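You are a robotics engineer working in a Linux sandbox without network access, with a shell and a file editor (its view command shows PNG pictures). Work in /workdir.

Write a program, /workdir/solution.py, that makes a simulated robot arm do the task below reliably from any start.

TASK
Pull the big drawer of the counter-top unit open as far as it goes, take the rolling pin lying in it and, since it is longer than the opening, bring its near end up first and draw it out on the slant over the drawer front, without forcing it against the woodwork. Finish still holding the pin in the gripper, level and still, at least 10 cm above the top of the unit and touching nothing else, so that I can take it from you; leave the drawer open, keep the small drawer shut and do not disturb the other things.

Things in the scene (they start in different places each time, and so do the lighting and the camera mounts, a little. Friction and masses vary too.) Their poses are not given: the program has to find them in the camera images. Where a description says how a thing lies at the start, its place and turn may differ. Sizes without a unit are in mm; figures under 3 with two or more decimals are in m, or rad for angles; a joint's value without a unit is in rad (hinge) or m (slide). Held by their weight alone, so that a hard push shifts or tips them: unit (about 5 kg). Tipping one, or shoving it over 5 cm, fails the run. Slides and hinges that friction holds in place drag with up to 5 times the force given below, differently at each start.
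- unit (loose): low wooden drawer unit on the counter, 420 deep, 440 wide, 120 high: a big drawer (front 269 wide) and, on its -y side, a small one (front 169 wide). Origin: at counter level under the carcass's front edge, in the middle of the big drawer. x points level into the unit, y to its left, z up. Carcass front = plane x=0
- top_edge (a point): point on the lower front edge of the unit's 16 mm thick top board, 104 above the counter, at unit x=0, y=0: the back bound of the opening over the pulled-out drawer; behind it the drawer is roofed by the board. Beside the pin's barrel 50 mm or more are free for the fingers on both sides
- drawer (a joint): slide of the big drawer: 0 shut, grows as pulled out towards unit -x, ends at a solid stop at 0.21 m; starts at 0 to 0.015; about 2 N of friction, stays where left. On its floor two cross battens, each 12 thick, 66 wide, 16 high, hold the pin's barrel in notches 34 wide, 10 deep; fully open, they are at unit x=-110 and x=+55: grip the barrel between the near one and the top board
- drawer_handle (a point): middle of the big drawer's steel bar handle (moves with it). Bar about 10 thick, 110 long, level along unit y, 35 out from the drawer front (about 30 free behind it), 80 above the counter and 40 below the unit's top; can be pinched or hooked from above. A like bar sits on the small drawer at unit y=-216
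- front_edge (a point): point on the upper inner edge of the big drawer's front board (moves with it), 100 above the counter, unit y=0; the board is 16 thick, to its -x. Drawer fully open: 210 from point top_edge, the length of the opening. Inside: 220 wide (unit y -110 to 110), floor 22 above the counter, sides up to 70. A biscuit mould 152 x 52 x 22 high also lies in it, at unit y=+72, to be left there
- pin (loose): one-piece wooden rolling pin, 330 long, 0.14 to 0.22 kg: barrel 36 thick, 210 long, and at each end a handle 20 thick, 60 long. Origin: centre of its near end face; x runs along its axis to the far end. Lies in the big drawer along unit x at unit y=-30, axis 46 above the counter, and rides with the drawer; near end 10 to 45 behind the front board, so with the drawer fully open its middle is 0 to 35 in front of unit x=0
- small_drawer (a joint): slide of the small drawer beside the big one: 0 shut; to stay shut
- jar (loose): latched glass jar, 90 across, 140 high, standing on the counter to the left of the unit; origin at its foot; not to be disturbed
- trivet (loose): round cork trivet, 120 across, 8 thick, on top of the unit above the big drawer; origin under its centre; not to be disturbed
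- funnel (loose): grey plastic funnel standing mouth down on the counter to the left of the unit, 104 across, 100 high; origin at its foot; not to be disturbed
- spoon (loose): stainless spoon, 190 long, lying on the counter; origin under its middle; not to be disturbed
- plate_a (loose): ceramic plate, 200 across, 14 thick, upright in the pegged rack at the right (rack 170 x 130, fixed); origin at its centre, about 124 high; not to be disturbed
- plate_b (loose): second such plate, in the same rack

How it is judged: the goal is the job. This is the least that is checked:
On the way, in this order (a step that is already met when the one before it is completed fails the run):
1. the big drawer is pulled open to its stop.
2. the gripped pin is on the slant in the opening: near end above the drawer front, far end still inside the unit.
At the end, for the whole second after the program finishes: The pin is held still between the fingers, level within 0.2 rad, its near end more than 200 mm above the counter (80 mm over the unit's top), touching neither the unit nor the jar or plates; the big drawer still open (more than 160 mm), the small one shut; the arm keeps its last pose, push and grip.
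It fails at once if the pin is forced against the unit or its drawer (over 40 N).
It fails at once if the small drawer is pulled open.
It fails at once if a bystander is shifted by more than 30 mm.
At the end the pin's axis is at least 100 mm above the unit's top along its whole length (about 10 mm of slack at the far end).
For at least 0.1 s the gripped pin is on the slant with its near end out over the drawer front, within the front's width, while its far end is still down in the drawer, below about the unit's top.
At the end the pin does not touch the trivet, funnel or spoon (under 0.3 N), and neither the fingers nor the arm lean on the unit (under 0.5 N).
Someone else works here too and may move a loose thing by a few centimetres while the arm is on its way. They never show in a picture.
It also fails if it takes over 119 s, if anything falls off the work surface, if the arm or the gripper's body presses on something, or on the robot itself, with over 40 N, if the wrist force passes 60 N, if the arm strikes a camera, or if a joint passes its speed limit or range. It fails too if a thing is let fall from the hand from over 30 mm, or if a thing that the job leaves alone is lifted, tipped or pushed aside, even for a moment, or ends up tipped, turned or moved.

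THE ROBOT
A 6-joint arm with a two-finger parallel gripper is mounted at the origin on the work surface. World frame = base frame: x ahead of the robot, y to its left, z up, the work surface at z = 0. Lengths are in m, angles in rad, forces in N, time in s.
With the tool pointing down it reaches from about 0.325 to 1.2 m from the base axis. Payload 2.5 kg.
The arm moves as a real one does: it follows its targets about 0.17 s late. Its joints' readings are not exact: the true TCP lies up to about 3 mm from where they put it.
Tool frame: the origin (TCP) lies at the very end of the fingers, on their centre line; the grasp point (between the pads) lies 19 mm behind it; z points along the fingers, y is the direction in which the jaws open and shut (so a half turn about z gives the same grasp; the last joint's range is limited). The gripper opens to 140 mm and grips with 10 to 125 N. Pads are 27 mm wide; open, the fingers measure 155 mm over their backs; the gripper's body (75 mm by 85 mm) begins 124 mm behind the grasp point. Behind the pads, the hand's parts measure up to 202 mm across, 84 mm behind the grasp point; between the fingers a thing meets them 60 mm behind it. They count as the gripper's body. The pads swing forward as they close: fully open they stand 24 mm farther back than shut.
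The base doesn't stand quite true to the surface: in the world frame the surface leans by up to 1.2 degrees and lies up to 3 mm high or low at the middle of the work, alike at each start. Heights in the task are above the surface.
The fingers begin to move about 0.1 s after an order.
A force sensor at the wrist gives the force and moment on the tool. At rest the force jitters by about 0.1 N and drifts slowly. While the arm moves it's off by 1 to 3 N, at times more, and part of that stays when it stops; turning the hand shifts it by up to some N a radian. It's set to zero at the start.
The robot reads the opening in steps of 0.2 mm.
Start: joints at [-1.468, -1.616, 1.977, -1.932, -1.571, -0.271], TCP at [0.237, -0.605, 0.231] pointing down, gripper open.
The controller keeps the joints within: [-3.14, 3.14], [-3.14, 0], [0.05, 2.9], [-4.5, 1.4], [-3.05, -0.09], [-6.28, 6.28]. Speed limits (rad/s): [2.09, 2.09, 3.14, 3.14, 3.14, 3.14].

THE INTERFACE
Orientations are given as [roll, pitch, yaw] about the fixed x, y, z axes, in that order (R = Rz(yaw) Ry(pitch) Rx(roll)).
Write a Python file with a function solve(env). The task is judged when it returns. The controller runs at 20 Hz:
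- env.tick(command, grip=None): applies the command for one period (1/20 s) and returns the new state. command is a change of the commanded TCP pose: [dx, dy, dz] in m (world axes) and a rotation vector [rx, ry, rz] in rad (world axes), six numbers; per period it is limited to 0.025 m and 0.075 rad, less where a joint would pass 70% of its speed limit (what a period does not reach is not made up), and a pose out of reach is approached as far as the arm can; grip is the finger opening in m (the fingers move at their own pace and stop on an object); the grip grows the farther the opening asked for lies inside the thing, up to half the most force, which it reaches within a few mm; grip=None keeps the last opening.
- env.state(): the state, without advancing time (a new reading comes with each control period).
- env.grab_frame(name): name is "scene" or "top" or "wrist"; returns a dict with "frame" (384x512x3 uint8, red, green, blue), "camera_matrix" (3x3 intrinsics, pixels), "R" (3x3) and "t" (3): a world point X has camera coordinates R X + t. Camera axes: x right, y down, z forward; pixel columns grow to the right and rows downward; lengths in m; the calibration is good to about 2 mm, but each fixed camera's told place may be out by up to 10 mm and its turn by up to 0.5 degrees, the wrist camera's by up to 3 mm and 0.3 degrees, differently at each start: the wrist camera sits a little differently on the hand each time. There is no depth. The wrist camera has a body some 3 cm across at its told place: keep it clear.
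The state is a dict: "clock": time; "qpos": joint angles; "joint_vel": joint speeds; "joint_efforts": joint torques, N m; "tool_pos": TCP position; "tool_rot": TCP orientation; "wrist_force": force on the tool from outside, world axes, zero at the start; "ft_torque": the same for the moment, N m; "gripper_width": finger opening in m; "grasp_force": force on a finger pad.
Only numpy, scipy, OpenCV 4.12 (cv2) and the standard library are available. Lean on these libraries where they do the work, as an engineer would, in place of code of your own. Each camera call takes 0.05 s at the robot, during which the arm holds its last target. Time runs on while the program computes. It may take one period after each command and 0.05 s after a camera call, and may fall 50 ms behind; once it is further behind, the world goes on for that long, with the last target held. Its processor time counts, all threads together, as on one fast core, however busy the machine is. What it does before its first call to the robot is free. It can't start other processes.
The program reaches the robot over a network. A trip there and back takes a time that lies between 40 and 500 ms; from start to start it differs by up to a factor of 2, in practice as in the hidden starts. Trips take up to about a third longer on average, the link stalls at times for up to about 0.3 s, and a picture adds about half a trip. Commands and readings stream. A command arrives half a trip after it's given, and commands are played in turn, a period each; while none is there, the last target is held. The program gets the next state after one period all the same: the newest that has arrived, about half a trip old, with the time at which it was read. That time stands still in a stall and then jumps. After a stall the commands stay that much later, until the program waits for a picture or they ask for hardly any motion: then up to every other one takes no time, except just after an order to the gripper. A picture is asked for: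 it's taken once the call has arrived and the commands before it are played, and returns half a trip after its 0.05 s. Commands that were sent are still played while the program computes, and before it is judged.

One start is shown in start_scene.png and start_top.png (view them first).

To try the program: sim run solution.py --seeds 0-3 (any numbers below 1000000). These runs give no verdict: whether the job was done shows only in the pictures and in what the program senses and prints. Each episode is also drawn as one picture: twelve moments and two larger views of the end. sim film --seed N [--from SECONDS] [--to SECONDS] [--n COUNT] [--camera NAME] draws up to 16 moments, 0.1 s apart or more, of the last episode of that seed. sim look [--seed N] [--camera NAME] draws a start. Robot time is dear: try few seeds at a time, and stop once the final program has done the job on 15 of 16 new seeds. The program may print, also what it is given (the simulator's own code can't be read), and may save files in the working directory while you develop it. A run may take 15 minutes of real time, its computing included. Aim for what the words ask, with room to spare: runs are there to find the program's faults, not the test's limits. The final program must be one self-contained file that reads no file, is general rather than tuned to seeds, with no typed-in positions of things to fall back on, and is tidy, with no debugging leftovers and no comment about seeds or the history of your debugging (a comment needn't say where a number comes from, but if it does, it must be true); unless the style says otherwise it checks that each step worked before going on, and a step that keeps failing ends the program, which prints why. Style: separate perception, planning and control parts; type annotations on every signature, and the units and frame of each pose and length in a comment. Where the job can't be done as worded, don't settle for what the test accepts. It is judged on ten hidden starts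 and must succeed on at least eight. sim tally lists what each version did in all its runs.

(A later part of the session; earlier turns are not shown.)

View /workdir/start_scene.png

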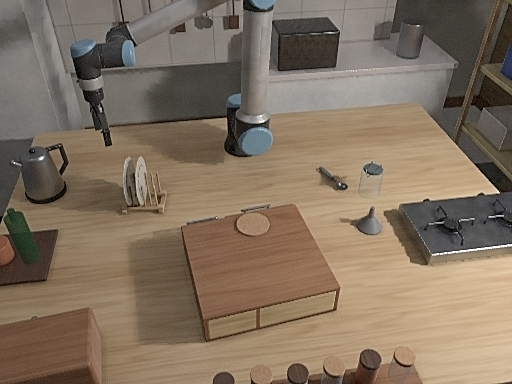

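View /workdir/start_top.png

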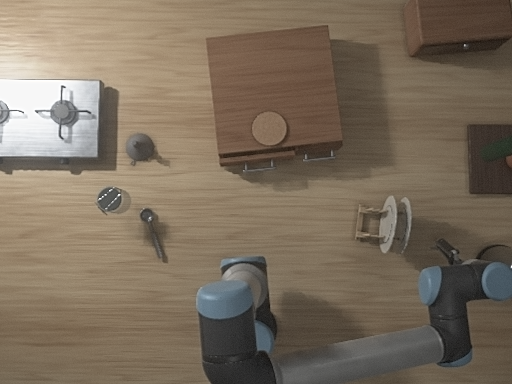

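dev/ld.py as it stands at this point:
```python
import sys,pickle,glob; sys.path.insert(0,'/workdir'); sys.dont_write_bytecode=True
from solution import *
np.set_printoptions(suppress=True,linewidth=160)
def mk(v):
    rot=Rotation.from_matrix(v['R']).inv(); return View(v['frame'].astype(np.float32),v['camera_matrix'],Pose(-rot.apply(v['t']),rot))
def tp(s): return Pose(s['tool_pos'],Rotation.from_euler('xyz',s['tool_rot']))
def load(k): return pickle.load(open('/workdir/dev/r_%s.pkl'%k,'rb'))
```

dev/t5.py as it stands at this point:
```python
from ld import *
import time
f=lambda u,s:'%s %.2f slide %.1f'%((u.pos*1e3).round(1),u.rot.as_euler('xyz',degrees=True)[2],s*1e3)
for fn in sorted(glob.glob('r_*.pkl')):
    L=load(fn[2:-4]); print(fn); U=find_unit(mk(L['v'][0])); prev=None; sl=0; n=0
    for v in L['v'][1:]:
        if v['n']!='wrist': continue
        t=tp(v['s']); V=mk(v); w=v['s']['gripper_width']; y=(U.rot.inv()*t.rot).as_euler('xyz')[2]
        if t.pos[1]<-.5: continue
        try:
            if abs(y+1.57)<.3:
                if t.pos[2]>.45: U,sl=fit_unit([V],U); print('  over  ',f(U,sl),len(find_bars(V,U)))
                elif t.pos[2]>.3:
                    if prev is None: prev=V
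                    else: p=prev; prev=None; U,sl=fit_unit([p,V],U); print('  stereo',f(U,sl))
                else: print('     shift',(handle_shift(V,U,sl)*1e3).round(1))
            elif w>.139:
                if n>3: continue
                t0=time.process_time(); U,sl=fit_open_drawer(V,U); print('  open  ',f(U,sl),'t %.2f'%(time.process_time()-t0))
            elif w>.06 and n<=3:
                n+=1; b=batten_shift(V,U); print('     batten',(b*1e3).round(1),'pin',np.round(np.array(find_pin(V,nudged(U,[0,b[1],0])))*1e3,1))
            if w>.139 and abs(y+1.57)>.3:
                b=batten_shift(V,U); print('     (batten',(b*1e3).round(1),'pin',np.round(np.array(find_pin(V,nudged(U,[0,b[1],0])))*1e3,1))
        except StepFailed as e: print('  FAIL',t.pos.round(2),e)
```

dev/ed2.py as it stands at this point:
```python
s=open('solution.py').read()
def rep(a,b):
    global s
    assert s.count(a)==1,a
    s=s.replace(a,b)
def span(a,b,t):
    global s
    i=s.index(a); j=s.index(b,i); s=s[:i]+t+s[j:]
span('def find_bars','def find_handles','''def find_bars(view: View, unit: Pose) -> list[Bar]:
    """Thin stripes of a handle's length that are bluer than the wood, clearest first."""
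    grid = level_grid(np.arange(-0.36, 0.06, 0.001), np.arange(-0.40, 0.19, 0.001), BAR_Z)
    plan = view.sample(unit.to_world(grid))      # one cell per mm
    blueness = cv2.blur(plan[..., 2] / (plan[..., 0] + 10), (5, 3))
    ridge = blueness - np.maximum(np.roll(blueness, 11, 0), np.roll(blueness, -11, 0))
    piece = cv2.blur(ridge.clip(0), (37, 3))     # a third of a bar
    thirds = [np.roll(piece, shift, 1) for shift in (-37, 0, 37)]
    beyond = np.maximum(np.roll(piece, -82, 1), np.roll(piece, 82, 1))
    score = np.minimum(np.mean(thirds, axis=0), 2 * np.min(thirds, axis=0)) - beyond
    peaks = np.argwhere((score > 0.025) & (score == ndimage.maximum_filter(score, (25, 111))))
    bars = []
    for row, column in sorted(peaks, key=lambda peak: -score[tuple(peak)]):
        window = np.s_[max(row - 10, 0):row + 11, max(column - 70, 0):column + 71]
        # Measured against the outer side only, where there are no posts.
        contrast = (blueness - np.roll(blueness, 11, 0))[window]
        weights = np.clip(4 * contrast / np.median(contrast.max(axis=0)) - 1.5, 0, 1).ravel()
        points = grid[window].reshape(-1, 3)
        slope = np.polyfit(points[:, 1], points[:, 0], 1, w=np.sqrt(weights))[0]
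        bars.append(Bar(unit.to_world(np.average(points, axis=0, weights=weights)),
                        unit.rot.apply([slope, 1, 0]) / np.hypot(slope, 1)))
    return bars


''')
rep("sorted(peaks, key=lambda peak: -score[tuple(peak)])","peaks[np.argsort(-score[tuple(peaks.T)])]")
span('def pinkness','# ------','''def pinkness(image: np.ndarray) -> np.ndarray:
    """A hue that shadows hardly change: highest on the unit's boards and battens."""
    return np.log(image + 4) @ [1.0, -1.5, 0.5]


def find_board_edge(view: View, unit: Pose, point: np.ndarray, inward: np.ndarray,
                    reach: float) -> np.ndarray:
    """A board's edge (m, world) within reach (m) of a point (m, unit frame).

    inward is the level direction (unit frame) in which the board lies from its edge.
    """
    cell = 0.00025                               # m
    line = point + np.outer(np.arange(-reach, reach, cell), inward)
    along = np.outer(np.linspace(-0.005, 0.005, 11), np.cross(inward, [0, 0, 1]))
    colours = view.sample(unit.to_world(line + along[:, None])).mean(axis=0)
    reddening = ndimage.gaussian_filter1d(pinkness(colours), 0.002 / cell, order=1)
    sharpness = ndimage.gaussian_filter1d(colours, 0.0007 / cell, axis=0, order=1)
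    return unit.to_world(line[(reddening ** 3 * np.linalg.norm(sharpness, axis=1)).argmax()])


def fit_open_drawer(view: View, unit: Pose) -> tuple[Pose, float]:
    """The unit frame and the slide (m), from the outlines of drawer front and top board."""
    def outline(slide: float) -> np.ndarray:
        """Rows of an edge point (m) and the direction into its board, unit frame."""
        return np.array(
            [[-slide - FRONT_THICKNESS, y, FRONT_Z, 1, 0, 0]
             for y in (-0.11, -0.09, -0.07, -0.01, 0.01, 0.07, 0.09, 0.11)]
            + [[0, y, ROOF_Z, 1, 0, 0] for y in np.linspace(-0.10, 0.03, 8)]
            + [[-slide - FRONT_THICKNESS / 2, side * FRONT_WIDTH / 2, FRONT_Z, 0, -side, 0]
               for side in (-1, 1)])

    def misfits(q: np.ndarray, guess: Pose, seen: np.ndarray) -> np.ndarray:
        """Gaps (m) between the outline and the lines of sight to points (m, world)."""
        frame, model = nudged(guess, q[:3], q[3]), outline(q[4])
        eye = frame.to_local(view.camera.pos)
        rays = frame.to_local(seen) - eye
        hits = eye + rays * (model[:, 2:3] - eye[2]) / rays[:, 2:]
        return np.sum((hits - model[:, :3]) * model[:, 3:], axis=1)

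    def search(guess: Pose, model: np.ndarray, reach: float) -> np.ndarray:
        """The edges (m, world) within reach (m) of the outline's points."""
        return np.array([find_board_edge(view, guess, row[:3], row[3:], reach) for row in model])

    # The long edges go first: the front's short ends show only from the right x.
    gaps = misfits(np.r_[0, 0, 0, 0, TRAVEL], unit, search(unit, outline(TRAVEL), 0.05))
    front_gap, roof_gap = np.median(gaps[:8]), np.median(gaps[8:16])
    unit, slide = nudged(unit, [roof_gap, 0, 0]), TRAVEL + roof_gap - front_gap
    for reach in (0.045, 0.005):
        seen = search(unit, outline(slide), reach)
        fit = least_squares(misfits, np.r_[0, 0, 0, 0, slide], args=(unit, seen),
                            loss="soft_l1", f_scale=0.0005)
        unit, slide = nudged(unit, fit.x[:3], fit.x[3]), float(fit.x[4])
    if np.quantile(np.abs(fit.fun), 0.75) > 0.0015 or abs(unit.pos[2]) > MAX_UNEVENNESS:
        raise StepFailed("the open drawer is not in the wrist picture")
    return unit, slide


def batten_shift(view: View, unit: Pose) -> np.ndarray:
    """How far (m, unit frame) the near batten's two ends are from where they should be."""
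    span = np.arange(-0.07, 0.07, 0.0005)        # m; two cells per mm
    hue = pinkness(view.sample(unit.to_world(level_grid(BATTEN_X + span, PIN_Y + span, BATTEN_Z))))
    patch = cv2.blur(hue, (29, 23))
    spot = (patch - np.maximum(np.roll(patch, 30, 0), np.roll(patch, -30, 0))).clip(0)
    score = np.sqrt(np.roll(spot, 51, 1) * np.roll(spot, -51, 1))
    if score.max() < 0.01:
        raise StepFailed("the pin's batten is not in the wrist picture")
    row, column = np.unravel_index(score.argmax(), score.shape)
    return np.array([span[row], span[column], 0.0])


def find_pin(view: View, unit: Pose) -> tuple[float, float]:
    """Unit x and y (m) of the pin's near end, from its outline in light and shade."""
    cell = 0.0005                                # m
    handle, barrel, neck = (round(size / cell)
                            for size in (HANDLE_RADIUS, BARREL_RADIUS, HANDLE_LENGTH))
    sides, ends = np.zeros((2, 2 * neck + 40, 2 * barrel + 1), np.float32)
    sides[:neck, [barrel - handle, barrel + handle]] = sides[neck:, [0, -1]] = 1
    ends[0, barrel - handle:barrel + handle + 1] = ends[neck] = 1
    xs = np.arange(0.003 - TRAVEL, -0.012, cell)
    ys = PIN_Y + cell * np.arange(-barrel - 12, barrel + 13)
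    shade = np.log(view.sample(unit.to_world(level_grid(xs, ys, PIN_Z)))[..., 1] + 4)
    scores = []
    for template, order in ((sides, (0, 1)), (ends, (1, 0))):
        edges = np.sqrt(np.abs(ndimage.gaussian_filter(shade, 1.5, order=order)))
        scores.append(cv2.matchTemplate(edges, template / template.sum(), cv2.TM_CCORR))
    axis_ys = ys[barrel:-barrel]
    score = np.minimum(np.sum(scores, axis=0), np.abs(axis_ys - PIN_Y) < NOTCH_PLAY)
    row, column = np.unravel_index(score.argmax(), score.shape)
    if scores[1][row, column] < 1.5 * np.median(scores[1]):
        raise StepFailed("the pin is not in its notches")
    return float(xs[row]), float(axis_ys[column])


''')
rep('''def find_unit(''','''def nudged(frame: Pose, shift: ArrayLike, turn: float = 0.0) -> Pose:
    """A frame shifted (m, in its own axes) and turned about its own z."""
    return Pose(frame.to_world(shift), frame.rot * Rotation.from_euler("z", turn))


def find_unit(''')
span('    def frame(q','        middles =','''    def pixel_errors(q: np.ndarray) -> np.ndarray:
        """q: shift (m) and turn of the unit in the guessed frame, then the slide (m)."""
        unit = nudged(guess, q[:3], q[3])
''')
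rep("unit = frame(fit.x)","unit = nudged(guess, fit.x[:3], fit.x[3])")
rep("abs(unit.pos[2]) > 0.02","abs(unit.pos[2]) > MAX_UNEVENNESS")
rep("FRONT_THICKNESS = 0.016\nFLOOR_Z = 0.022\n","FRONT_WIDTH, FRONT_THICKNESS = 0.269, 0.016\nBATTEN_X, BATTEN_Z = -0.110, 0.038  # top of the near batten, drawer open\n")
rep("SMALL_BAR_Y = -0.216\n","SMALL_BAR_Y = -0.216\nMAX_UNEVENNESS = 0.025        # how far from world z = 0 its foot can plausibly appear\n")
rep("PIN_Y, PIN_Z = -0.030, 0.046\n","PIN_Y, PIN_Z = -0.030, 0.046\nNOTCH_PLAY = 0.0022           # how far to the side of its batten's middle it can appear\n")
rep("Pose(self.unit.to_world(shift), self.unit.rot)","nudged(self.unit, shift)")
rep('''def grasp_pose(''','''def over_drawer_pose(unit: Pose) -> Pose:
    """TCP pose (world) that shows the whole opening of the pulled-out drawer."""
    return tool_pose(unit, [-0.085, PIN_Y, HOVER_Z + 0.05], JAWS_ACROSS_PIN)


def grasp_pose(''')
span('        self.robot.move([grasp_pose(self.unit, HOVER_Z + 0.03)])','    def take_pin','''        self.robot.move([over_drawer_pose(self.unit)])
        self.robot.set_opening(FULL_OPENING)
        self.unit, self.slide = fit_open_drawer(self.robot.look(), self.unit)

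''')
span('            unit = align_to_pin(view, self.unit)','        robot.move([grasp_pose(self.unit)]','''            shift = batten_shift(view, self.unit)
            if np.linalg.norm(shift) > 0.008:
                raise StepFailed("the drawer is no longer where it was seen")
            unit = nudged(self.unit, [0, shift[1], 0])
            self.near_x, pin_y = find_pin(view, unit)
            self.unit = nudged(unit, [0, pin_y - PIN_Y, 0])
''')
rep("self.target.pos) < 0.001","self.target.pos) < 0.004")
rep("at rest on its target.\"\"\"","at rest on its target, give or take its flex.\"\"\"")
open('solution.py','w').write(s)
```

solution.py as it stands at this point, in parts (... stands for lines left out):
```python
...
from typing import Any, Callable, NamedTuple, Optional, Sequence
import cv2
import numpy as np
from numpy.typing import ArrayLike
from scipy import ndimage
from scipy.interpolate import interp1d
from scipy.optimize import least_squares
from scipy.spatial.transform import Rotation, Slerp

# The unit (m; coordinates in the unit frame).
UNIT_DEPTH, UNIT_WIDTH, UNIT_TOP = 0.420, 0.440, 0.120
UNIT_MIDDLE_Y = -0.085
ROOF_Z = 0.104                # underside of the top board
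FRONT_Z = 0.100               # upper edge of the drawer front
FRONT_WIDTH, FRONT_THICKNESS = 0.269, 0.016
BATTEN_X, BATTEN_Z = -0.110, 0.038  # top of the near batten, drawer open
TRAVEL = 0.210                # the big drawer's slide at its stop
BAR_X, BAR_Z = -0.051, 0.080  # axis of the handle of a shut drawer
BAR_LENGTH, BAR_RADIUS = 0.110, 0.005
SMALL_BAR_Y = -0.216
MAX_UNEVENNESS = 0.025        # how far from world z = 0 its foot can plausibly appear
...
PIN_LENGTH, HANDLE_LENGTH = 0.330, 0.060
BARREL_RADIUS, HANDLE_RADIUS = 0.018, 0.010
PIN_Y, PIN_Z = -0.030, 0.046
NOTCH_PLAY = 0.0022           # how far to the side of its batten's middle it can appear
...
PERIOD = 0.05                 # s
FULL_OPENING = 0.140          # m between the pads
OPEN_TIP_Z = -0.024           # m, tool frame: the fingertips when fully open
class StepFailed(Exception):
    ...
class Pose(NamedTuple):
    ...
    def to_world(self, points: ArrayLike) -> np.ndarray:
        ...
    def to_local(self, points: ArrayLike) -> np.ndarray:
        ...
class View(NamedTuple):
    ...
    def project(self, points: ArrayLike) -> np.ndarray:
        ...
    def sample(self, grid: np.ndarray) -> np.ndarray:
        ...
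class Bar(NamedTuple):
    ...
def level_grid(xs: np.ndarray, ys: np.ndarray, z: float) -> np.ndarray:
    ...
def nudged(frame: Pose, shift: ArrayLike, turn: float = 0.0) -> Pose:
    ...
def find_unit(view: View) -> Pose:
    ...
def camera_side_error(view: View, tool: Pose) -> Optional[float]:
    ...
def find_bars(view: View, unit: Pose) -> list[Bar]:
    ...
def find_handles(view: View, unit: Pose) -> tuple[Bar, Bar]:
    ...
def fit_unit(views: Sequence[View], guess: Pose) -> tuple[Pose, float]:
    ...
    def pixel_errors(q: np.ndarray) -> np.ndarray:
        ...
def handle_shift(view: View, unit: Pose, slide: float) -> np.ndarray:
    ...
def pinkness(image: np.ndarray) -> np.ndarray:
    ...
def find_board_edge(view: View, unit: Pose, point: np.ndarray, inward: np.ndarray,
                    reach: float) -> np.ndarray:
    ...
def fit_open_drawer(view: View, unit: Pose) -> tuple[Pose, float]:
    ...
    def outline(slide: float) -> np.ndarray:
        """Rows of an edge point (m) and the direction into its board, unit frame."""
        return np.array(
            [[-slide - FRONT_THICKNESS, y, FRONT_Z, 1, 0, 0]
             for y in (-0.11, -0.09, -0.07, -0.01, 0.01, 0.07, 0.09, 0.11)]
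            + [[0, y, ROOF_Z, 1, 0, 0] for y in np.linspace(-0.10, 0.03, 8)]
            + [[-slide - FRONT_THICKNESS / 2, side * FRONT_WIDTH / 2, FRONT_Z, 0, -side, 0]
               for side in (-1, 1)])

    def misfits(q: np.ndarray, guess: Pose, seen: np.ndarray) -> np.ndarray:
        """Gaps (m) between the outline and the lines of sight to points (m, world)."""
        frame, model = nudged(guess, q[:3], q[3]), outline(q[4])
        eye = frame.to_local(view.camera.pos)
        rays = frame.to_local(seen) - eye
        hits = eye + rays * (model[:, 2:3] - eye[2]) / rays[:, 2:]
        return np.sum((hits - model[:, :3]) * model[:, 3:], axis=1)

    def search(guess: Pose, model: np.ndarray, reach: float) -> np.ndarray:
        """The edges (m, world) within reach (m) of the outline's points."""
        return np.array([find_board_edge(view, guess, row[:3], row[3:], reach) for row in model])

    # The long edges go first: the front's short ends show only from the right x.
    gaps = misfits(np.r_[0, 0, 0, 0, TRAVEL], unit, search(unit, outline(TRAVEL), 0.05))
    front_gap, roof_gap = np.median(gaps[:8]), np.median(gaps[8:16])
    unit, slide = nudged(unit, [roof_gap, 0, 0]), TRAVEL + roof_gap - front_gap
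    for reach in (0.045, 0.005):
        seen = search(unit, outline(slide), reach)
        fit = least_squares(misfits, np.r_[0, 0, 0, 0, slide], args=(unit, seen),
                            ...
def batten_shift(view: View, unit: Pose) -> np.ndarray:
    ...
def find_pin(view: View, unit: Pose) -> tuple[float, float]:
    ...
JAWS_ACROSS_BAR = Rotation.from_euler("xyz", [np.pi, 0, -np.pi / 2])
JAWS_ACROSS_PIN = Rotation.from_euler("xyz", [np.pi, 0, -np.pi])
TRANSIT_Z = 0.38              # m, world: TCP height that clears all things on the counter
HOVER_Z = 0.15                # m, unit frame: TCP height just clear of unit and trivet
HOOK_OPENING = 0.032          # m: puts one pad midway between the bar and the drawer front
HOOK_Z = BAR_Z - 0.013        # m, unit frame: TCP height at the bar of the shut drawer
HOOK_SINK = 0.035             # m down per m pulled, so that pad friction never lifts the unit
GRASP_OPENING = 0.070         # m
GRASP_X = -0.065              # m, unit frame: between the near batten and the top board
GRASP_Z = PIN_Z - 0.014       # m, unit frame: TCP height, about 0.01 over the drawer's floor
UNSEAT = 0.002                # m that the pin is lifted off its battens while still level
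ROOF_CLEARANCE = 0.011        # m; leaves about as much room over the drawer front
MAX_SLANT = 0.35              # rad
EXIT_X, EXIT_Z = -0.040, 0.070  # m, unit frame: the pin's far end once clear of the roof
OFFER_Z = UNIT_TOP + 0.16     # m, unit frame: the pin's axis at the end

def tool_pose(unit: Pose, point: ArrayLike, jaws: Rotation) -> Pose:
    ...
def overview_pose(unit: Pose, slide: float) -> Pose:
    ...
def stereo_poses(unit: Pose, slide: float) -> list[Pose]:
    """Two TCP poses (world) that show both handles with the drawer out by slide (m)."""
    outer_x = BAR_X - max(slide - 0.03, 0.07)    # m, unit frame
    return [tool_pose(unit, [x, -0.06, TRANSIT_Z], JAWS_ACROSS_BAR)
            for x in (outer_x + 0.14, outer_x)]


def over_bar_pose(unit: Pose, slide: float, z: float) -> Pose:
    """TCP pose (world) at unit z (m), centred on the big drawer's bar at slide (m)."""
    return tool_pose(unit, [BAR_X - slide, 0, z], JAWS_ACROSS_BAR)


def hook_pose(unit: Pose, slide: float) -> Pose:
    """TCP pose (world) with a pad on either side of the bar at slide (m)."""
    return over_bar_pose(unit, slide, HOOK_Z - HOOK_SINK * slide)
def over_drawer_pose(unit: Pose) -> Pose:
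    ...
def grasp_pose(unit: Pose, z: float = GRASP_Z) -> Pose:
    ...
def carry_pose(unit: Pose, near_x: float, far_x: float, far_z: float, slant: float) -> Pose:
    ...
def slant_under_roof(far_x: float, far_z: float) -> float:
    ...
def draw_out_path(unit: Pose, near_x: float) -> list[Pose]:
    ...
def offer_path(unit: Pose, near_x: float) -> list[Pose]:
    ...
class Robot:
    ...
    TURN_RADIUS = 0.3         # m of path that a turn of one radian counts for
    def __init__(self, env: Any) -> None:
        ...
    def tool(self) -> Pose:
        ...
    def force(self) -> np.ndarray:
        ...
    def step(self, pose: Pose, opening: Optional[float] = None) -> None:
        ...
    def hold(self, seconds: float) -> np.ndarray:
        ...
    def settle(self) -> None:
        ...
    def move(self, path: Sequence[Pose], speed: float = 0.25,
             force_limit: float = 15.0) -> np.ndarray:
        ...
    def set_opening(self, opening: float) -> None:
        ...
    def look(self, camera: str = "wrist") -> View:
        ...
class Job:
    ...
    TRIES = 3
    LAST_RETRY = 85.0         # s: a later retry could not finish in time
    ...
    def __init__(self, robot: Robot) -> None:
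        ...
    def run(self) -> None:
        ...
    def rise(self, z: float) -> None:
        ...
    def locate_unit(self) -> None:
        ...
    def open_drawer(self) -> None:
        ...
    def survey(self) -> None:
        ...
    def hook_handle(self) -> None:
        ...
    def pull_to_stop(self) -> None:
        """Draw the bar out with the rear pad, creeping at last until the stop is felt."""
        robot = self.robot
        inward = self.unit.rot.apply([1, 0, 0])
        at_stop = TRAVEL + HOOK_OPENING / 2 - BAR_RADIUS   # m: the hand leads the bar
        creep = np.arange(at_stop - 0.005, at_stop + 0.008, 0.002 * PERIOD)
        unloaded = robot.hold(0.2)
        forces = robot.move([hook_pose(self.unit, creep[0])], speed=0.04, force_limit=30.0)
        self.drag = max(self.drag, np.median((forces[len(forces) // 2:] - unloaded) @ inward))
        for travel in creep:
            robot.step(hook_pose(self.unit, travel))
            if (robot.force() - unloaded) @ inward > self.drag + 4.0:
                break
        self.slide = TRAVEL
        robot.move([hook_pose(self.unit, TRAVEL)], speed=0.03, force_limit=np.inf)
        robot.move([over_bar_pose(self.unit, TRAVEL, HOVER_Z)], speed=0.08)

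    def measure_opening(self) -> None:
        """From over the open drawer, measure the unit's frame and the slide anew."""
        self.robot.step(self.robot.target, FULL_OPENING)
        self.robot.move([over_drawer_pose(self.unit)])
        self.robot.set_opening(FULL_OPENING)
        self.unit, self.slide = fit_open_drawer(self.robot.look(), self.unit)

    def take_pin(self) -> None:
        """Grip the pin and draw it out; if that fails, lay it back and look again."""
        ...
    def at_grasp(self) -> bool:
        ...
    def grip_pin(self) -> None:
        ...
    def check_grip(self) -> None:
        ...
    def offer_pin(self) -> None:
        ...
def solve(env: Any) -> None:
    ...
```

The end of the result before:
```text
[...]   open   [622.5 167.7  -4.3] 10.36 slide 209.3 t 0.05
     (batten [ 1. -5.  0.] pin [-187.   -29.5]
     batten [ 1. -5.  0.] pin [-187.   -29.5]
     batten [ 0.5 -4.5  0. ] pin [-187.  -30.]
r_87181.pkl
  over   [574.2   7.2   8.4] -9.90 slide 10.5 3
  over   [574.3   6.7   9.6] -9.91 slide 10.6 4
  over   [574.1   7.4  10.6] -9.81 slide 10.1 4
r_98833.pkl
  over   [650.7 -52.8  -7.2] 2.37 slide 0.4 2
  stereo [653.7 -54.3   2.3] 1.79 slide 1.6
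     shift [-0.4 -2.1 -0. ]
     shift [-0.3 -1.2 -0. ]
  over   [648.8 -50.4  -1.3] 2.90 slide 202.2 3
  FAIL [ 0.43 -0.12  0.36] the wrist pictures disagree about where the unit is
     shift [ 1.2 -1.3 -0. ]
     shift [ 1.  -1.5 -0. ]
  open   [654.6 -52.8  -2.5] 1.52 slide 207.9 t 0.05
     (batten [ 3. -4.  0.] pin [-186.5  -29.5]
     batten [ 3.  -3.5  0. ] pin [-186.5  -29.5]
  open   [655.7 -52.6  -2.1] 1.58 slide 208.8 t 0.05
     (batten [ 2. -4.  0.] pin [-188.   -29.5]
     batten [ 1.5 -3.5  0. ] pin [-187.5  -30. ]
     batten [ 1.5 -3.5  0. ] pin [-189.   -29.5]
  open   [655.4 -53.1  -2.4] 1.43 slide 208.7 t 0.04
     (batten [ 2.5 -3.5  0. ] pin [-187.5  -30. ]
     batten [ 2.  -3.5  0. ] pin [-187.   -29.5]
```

```bash
cd /workdir; sed -i 's/side \* FRONT_WIDTH \/ 2, FRONT_Z/FRONT_Y + side * FRONT_WIDTH \/ 2,\n                FRONT_Z/; s/^UNIT_MIDDLE_Y = -0.085/UNIT_MIDDLE_Y = -0.081/; s/^FRONT_WIDTH, /FRONT_Y = 0.004               # middle of the drawer front, which adjoins the small one\nFRONT_WIDTH, /' solution.py; cd dev; cat > t6.py <<'E'
from ld import *
import solution as S
ls=S.least_squares; last={}
def w(*a,**k):
    r=ls(*a,**k); last['r']=r; last['a']=k.get('args'); return r
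S.least_squares=w
I=[]
for k,i,st in ((14831,6,(2,3)),(25598,5,(1,2)),(34995,5,(1,2)),(46848,11,(2,3)),(7142,6,(2,3)),(98833,11,(2,3))):
    L=load(k); V=[mk(v) for v in L['v']]; U=find_unit(V[0]); U,_=fit_unit([V[j] for j in st],U)
    if k in(46848,98833,14831):
        j=8 if k==14831 else 7
        try: fit_unit(V[j:j+2],U)
        except StepFailed: pass
        print('stereo',last['r'].fun.round(1))
    try: fit_open_drawer(V[i],U)
    except StepFailed: print('fail')
    print(k,(last['r'].fun*1e3).round(1),last['a'][0].pos)
    im=cv2.resize(L['v'][i]['frame'][...,::-1],None,fx=2,fy=2,interpolation=cv2.INTER_CUBIC)
    for p in V[i].project(last['a'][1]): cv2.circle(im,tuple((p*2+.5).round().astype(int)),1,(255,0,0),-1)
    I.append(im[:560,250:930])
cv2.imwrite('m.png',np.vstack([np.hstack(I[:3]),np.hstack(I[3:])]))
E
python3 t6.py
```

View /workdir/dev/m.png

```text
stereo [ 1.6 -3.5 -1.3 -2.9  0.3  0.4  0.1  0.7 -0.3  2.7 -0.1  2.8  0.1 -0.3 -0.5  0.1]
fail
14831 [ 1.1 -0.4 -1.8 -5.  -5.1  3.   1.9  0.6  3.3  3.2  3.1  0.  -0.3 -0.4 -1.2 -1.5  0.1  0.1] [ 0.63798495  0.02176256 -0.00279051]
fail
25598 [-0.  -0.  -0.  -0.   0.   0.   0.   0.   1.4 -0.6  0.2 -0.1 -0.  -0.3 -0.8  2.7  0.   0. ] [ 0.68000388 -0.00730184 -0.08853996]
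34995 [-0.  -0.  -0.2 -0.2  0.1  0.1  0.1  0.1  0.4 -0.1  0.2 -1.   1.2  1.2 -1.  -1.2  0.   0. ] [ 0.56768386 -0.07921046 -0.00442162]
stereo [ 0.9 -3.9 -0.3 -3.4  0.3  0.7 -0.1  0.9 -0.1  3.4 -0.4  3.3  0.3 -0.6 -0.5 -0.3]
46848 [-0.2 -0.2 -0.2  0.  -0.   0.2  0.2  0.2  2.1  0.6  0.3  0.3 -0.4 -0.7 -0.7 -0.4  0.   0. ] [ 0.65006062  0.11492451 -0.00838766]
7142 [-0.  -0.3 -0.  -0.1 -0.1  0.2  0.1  0.1  0.7  0.7 -0.3 -0.6  0.2  0.2 -0.1 -1.1  0.   0. ] [ 0.60611092  0.09038192 -0.00485753]
stereo [ 1.1 -3.8 -0.9 -3.4  0.3 -0.3  0.  -0.1 -0.2  3.3 -0.   3.2 -0.1  0.4 -0.3  0.5]
98833 [ 0.1 -0.1  0.2 -0.1 -0.1 -0.  -0.  -0.   0.1 -0.1 -0.6 -0.9  0.9  0.9  0.9 -1.3  0.   0. ] [ 0.6553304  -0.05684532 -0.0021432 ]
```

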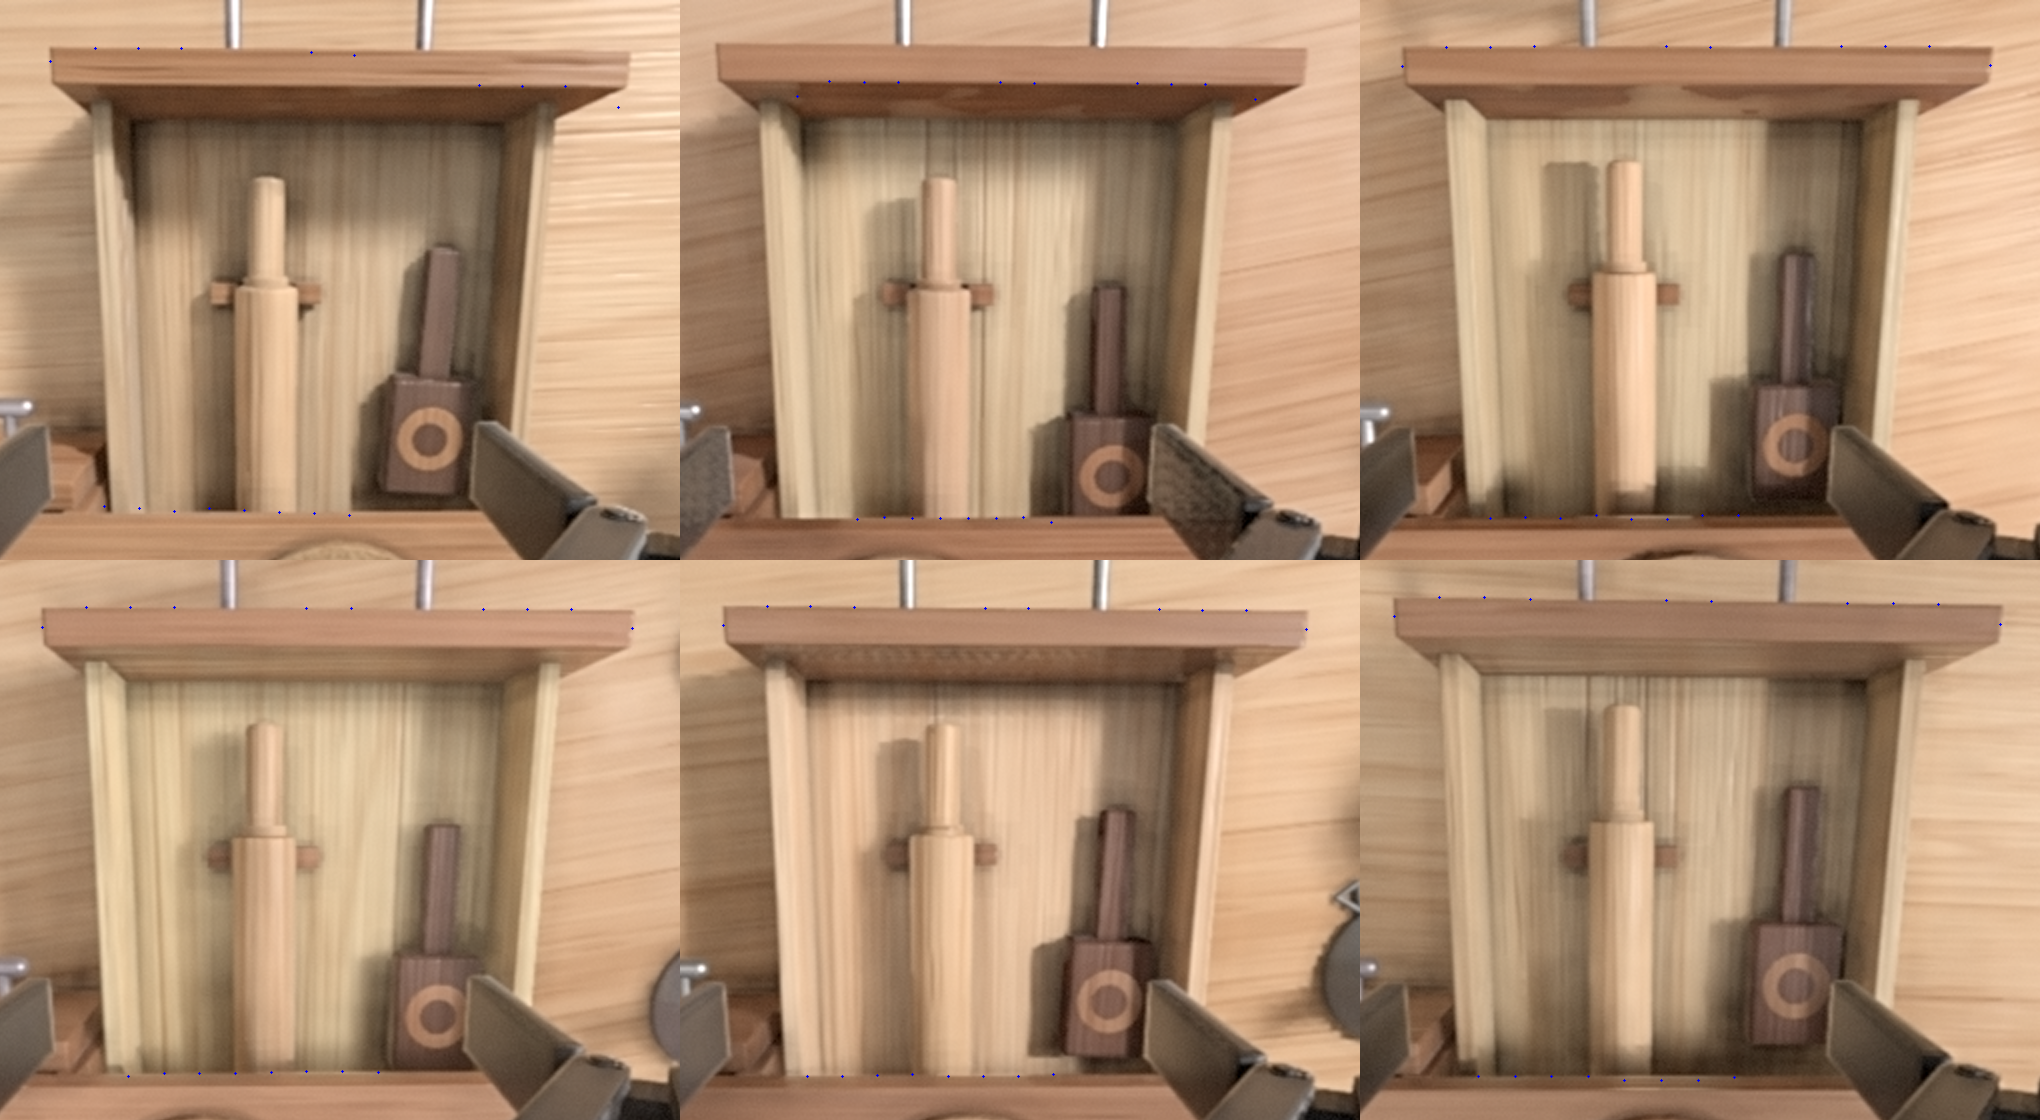

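```bash
cd /workdir; cat > dev/ed3.py <<'EOF'
exec(open('dev/ed2.py').read().split("span('def find_bars'")[0])
span('    def search(guess','        fit = least_squares(misfits','''    # The batten rides with the drawer, so it tells closely where to look for the front.
    shift = batten_shift(view, unit)
    roof_x = np.median([unit.to_local(find_board_edge(view, unit, row[:3], row[3:], 0.04))[0]
                        for row in outline(TRAVEL) if row[2] == ROOF_Z])
    unit, slide = nudged(unit, [roof_x, shift[1], 0]), TRAVEL + roof_x - shift[0]
    for reach in (0.009, 0.007, 0.005):
        seen = np.array([find_board_edge(view, unit, row[:3], row[3:], reach)
                         for row in outline(slide)])
''')
span('    outer_x = ','\n\ndef over_bar','''    return [tool_pose(unit, [BAR_X - out, -0.06, TRANSIT_Z], JAWS_ACROSS_BAR)
            for out in (slide - 0.09, max(slide, 0.09))]
''')
rep('''        self.unit, self.slide = fit_open_drawer(self.robot.look(), self.unit)
''','''        unit, self.slide = fit_open_drawer(self.robot.look(), self.unit)
        # The counter leans, and the pin lies between the places of the two height readings.
        self.unit = nudged(unit, [0, 0, (self.unit.pos[2] - unit.pos[2]) / 2])
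''')
rep("PIN_Z - 0.014","PIN_Z - 0.013")
rep("self.drag + 4.0","self.drag + 3.0")
open('solution.py','w').write(s)
EOF
python3 dev/ed3.py; cd dev; python3 t5.py | grep -E "pkl|open|FAIL|batten"
```

```text
r_14831.pkl
  open   [638.   37.1  -2.3] -2.95 slide 212.1 t 0.06
     (batten [-1.  0.  0.] pin [-176.5  -30. ]
  FAIL [ 0.4  -0.01  0.38] the two drawer handles are not in the wrist picture
  open   [636.6  37.1  -2. ] -2.91 slide 211.0 t 0.05
     (batten [ 0.  -0.5  0. ] pin [-175.5  -29.5]
  FAIL [ 0.4  -0.01  0.38] the wrist pictures disagree about where the unit is
  open   [636.7  37.1  -2.2] -2.92 slide 211.5 t 0.05
     (batten [0. 0. 0.] pin [-176.  -30.]
r_25598.pkl
  open   [639.7 -15.1  -3.5] -11.13 slide 211.7 t 0.05
     (batten [-0.5  0.   0. ] pin [-174.5  -30. ]
     batten [-1.  0.  0.] pin [-175.   -29.5]
     batten [-1.5  0.5  0. ] pin [-175.5  -29.5]
r_34995.pkl
  open   [567.7 -79.   -4.4] -10.89 slide 211.6 t 0.05
     (batten [-1.5  0.   0. ] pin [-183.5  -30. ]
     batten [-1.5 -0.5  0. ] pin [-183.5  -29.5]
     batten [-1.5  0.   0. ] pin [-183.5  -30. ]
r_46848.pkl
  FAIL [0.42 0.09 0.37] the wrist pictures disagree about where the unit is
  open   [650.  114.7  -8.5] -9.64 slide 207.2 t 0.06
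     (batten [4. 0. 0.] pin [-178.   -29.5]
     batten [4. 0. 0.] pin [-178.5  -29. ]
     batten [3.5 0.5 0. ] pin [-180.   -29.5]
r_68320.pkl
  open   [675.7 173.5  -5.7] -4.97 slide 209.9 t 0.05
     (batten [-0.5 -0.5  0. ] pin [-191.  -30.]
  open   [675.9 174.4  -7.7] -4.96 slide 211.2 t 0.05
     (batten [-1.5 -2.   0. ] pin [-191.   -29.5]
  open   [674.9 174.1  -7.5] -5.02 slide 210.8 t 0.06
     (batten [-1.5 -2.   0. ] pin [-191.   -29.5]
r_7142.pkl
  open   [606.1  90.2  -4.6] -6.27 slide 212.0 t 0.05
     (batten [-1.  -0.5  0. ] pin [-183.   -29.5]
r_75440.pkl
  open   [622.8 166.7  -4.6] 11.10 slide 206.8 t 0.05
     (batten [ 0.  -2.5  0. ] pin [-187.5  -30. ]
  open   [623.1 164.2  -4.3] 10.48 slide 209.5 t 0.05
     (batten [ 1. -1.  0.] pin [-187.  -30.]
     batten [ 1. -1.  0.] pin [-187.  -30.]
     batten [ 0.5 -1.   0. ] pin [-187.   -29.5]
r_87181.pkl
r_98833.pkl
  FAIL [ 0.43 -0.12  0.36] the wrist pictures disagree about where the unit is
  open   [654.6 -56.7  -2.1] 1.55 slide 207.7 t 0.04
     (batten [3. 0. 0.] pin [-186.5  -29.5]
     batten [3. 0. 0.] pin [-186.  -29.]
  open   [654.9 -56.9  -2.3] 1.52 slide 208.0 t 0.05
     (batten [3.  0.5 0. ] pin [-187.  -30.]
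     batten [2.5 0.5 0. ] pin [-186.5  -29.5]
     batten [2.5 1.  0. ] pin [-188.   -29.5]
  open   [655.7 -57.1  -2.4] 1.42 slide 208.8 t 0.05
     (batten [2.5 0.5 0. ] pin [-187.5  -30. ]
     batten [1.5 0.5 0. ] pin [-187.   -29.5]
```

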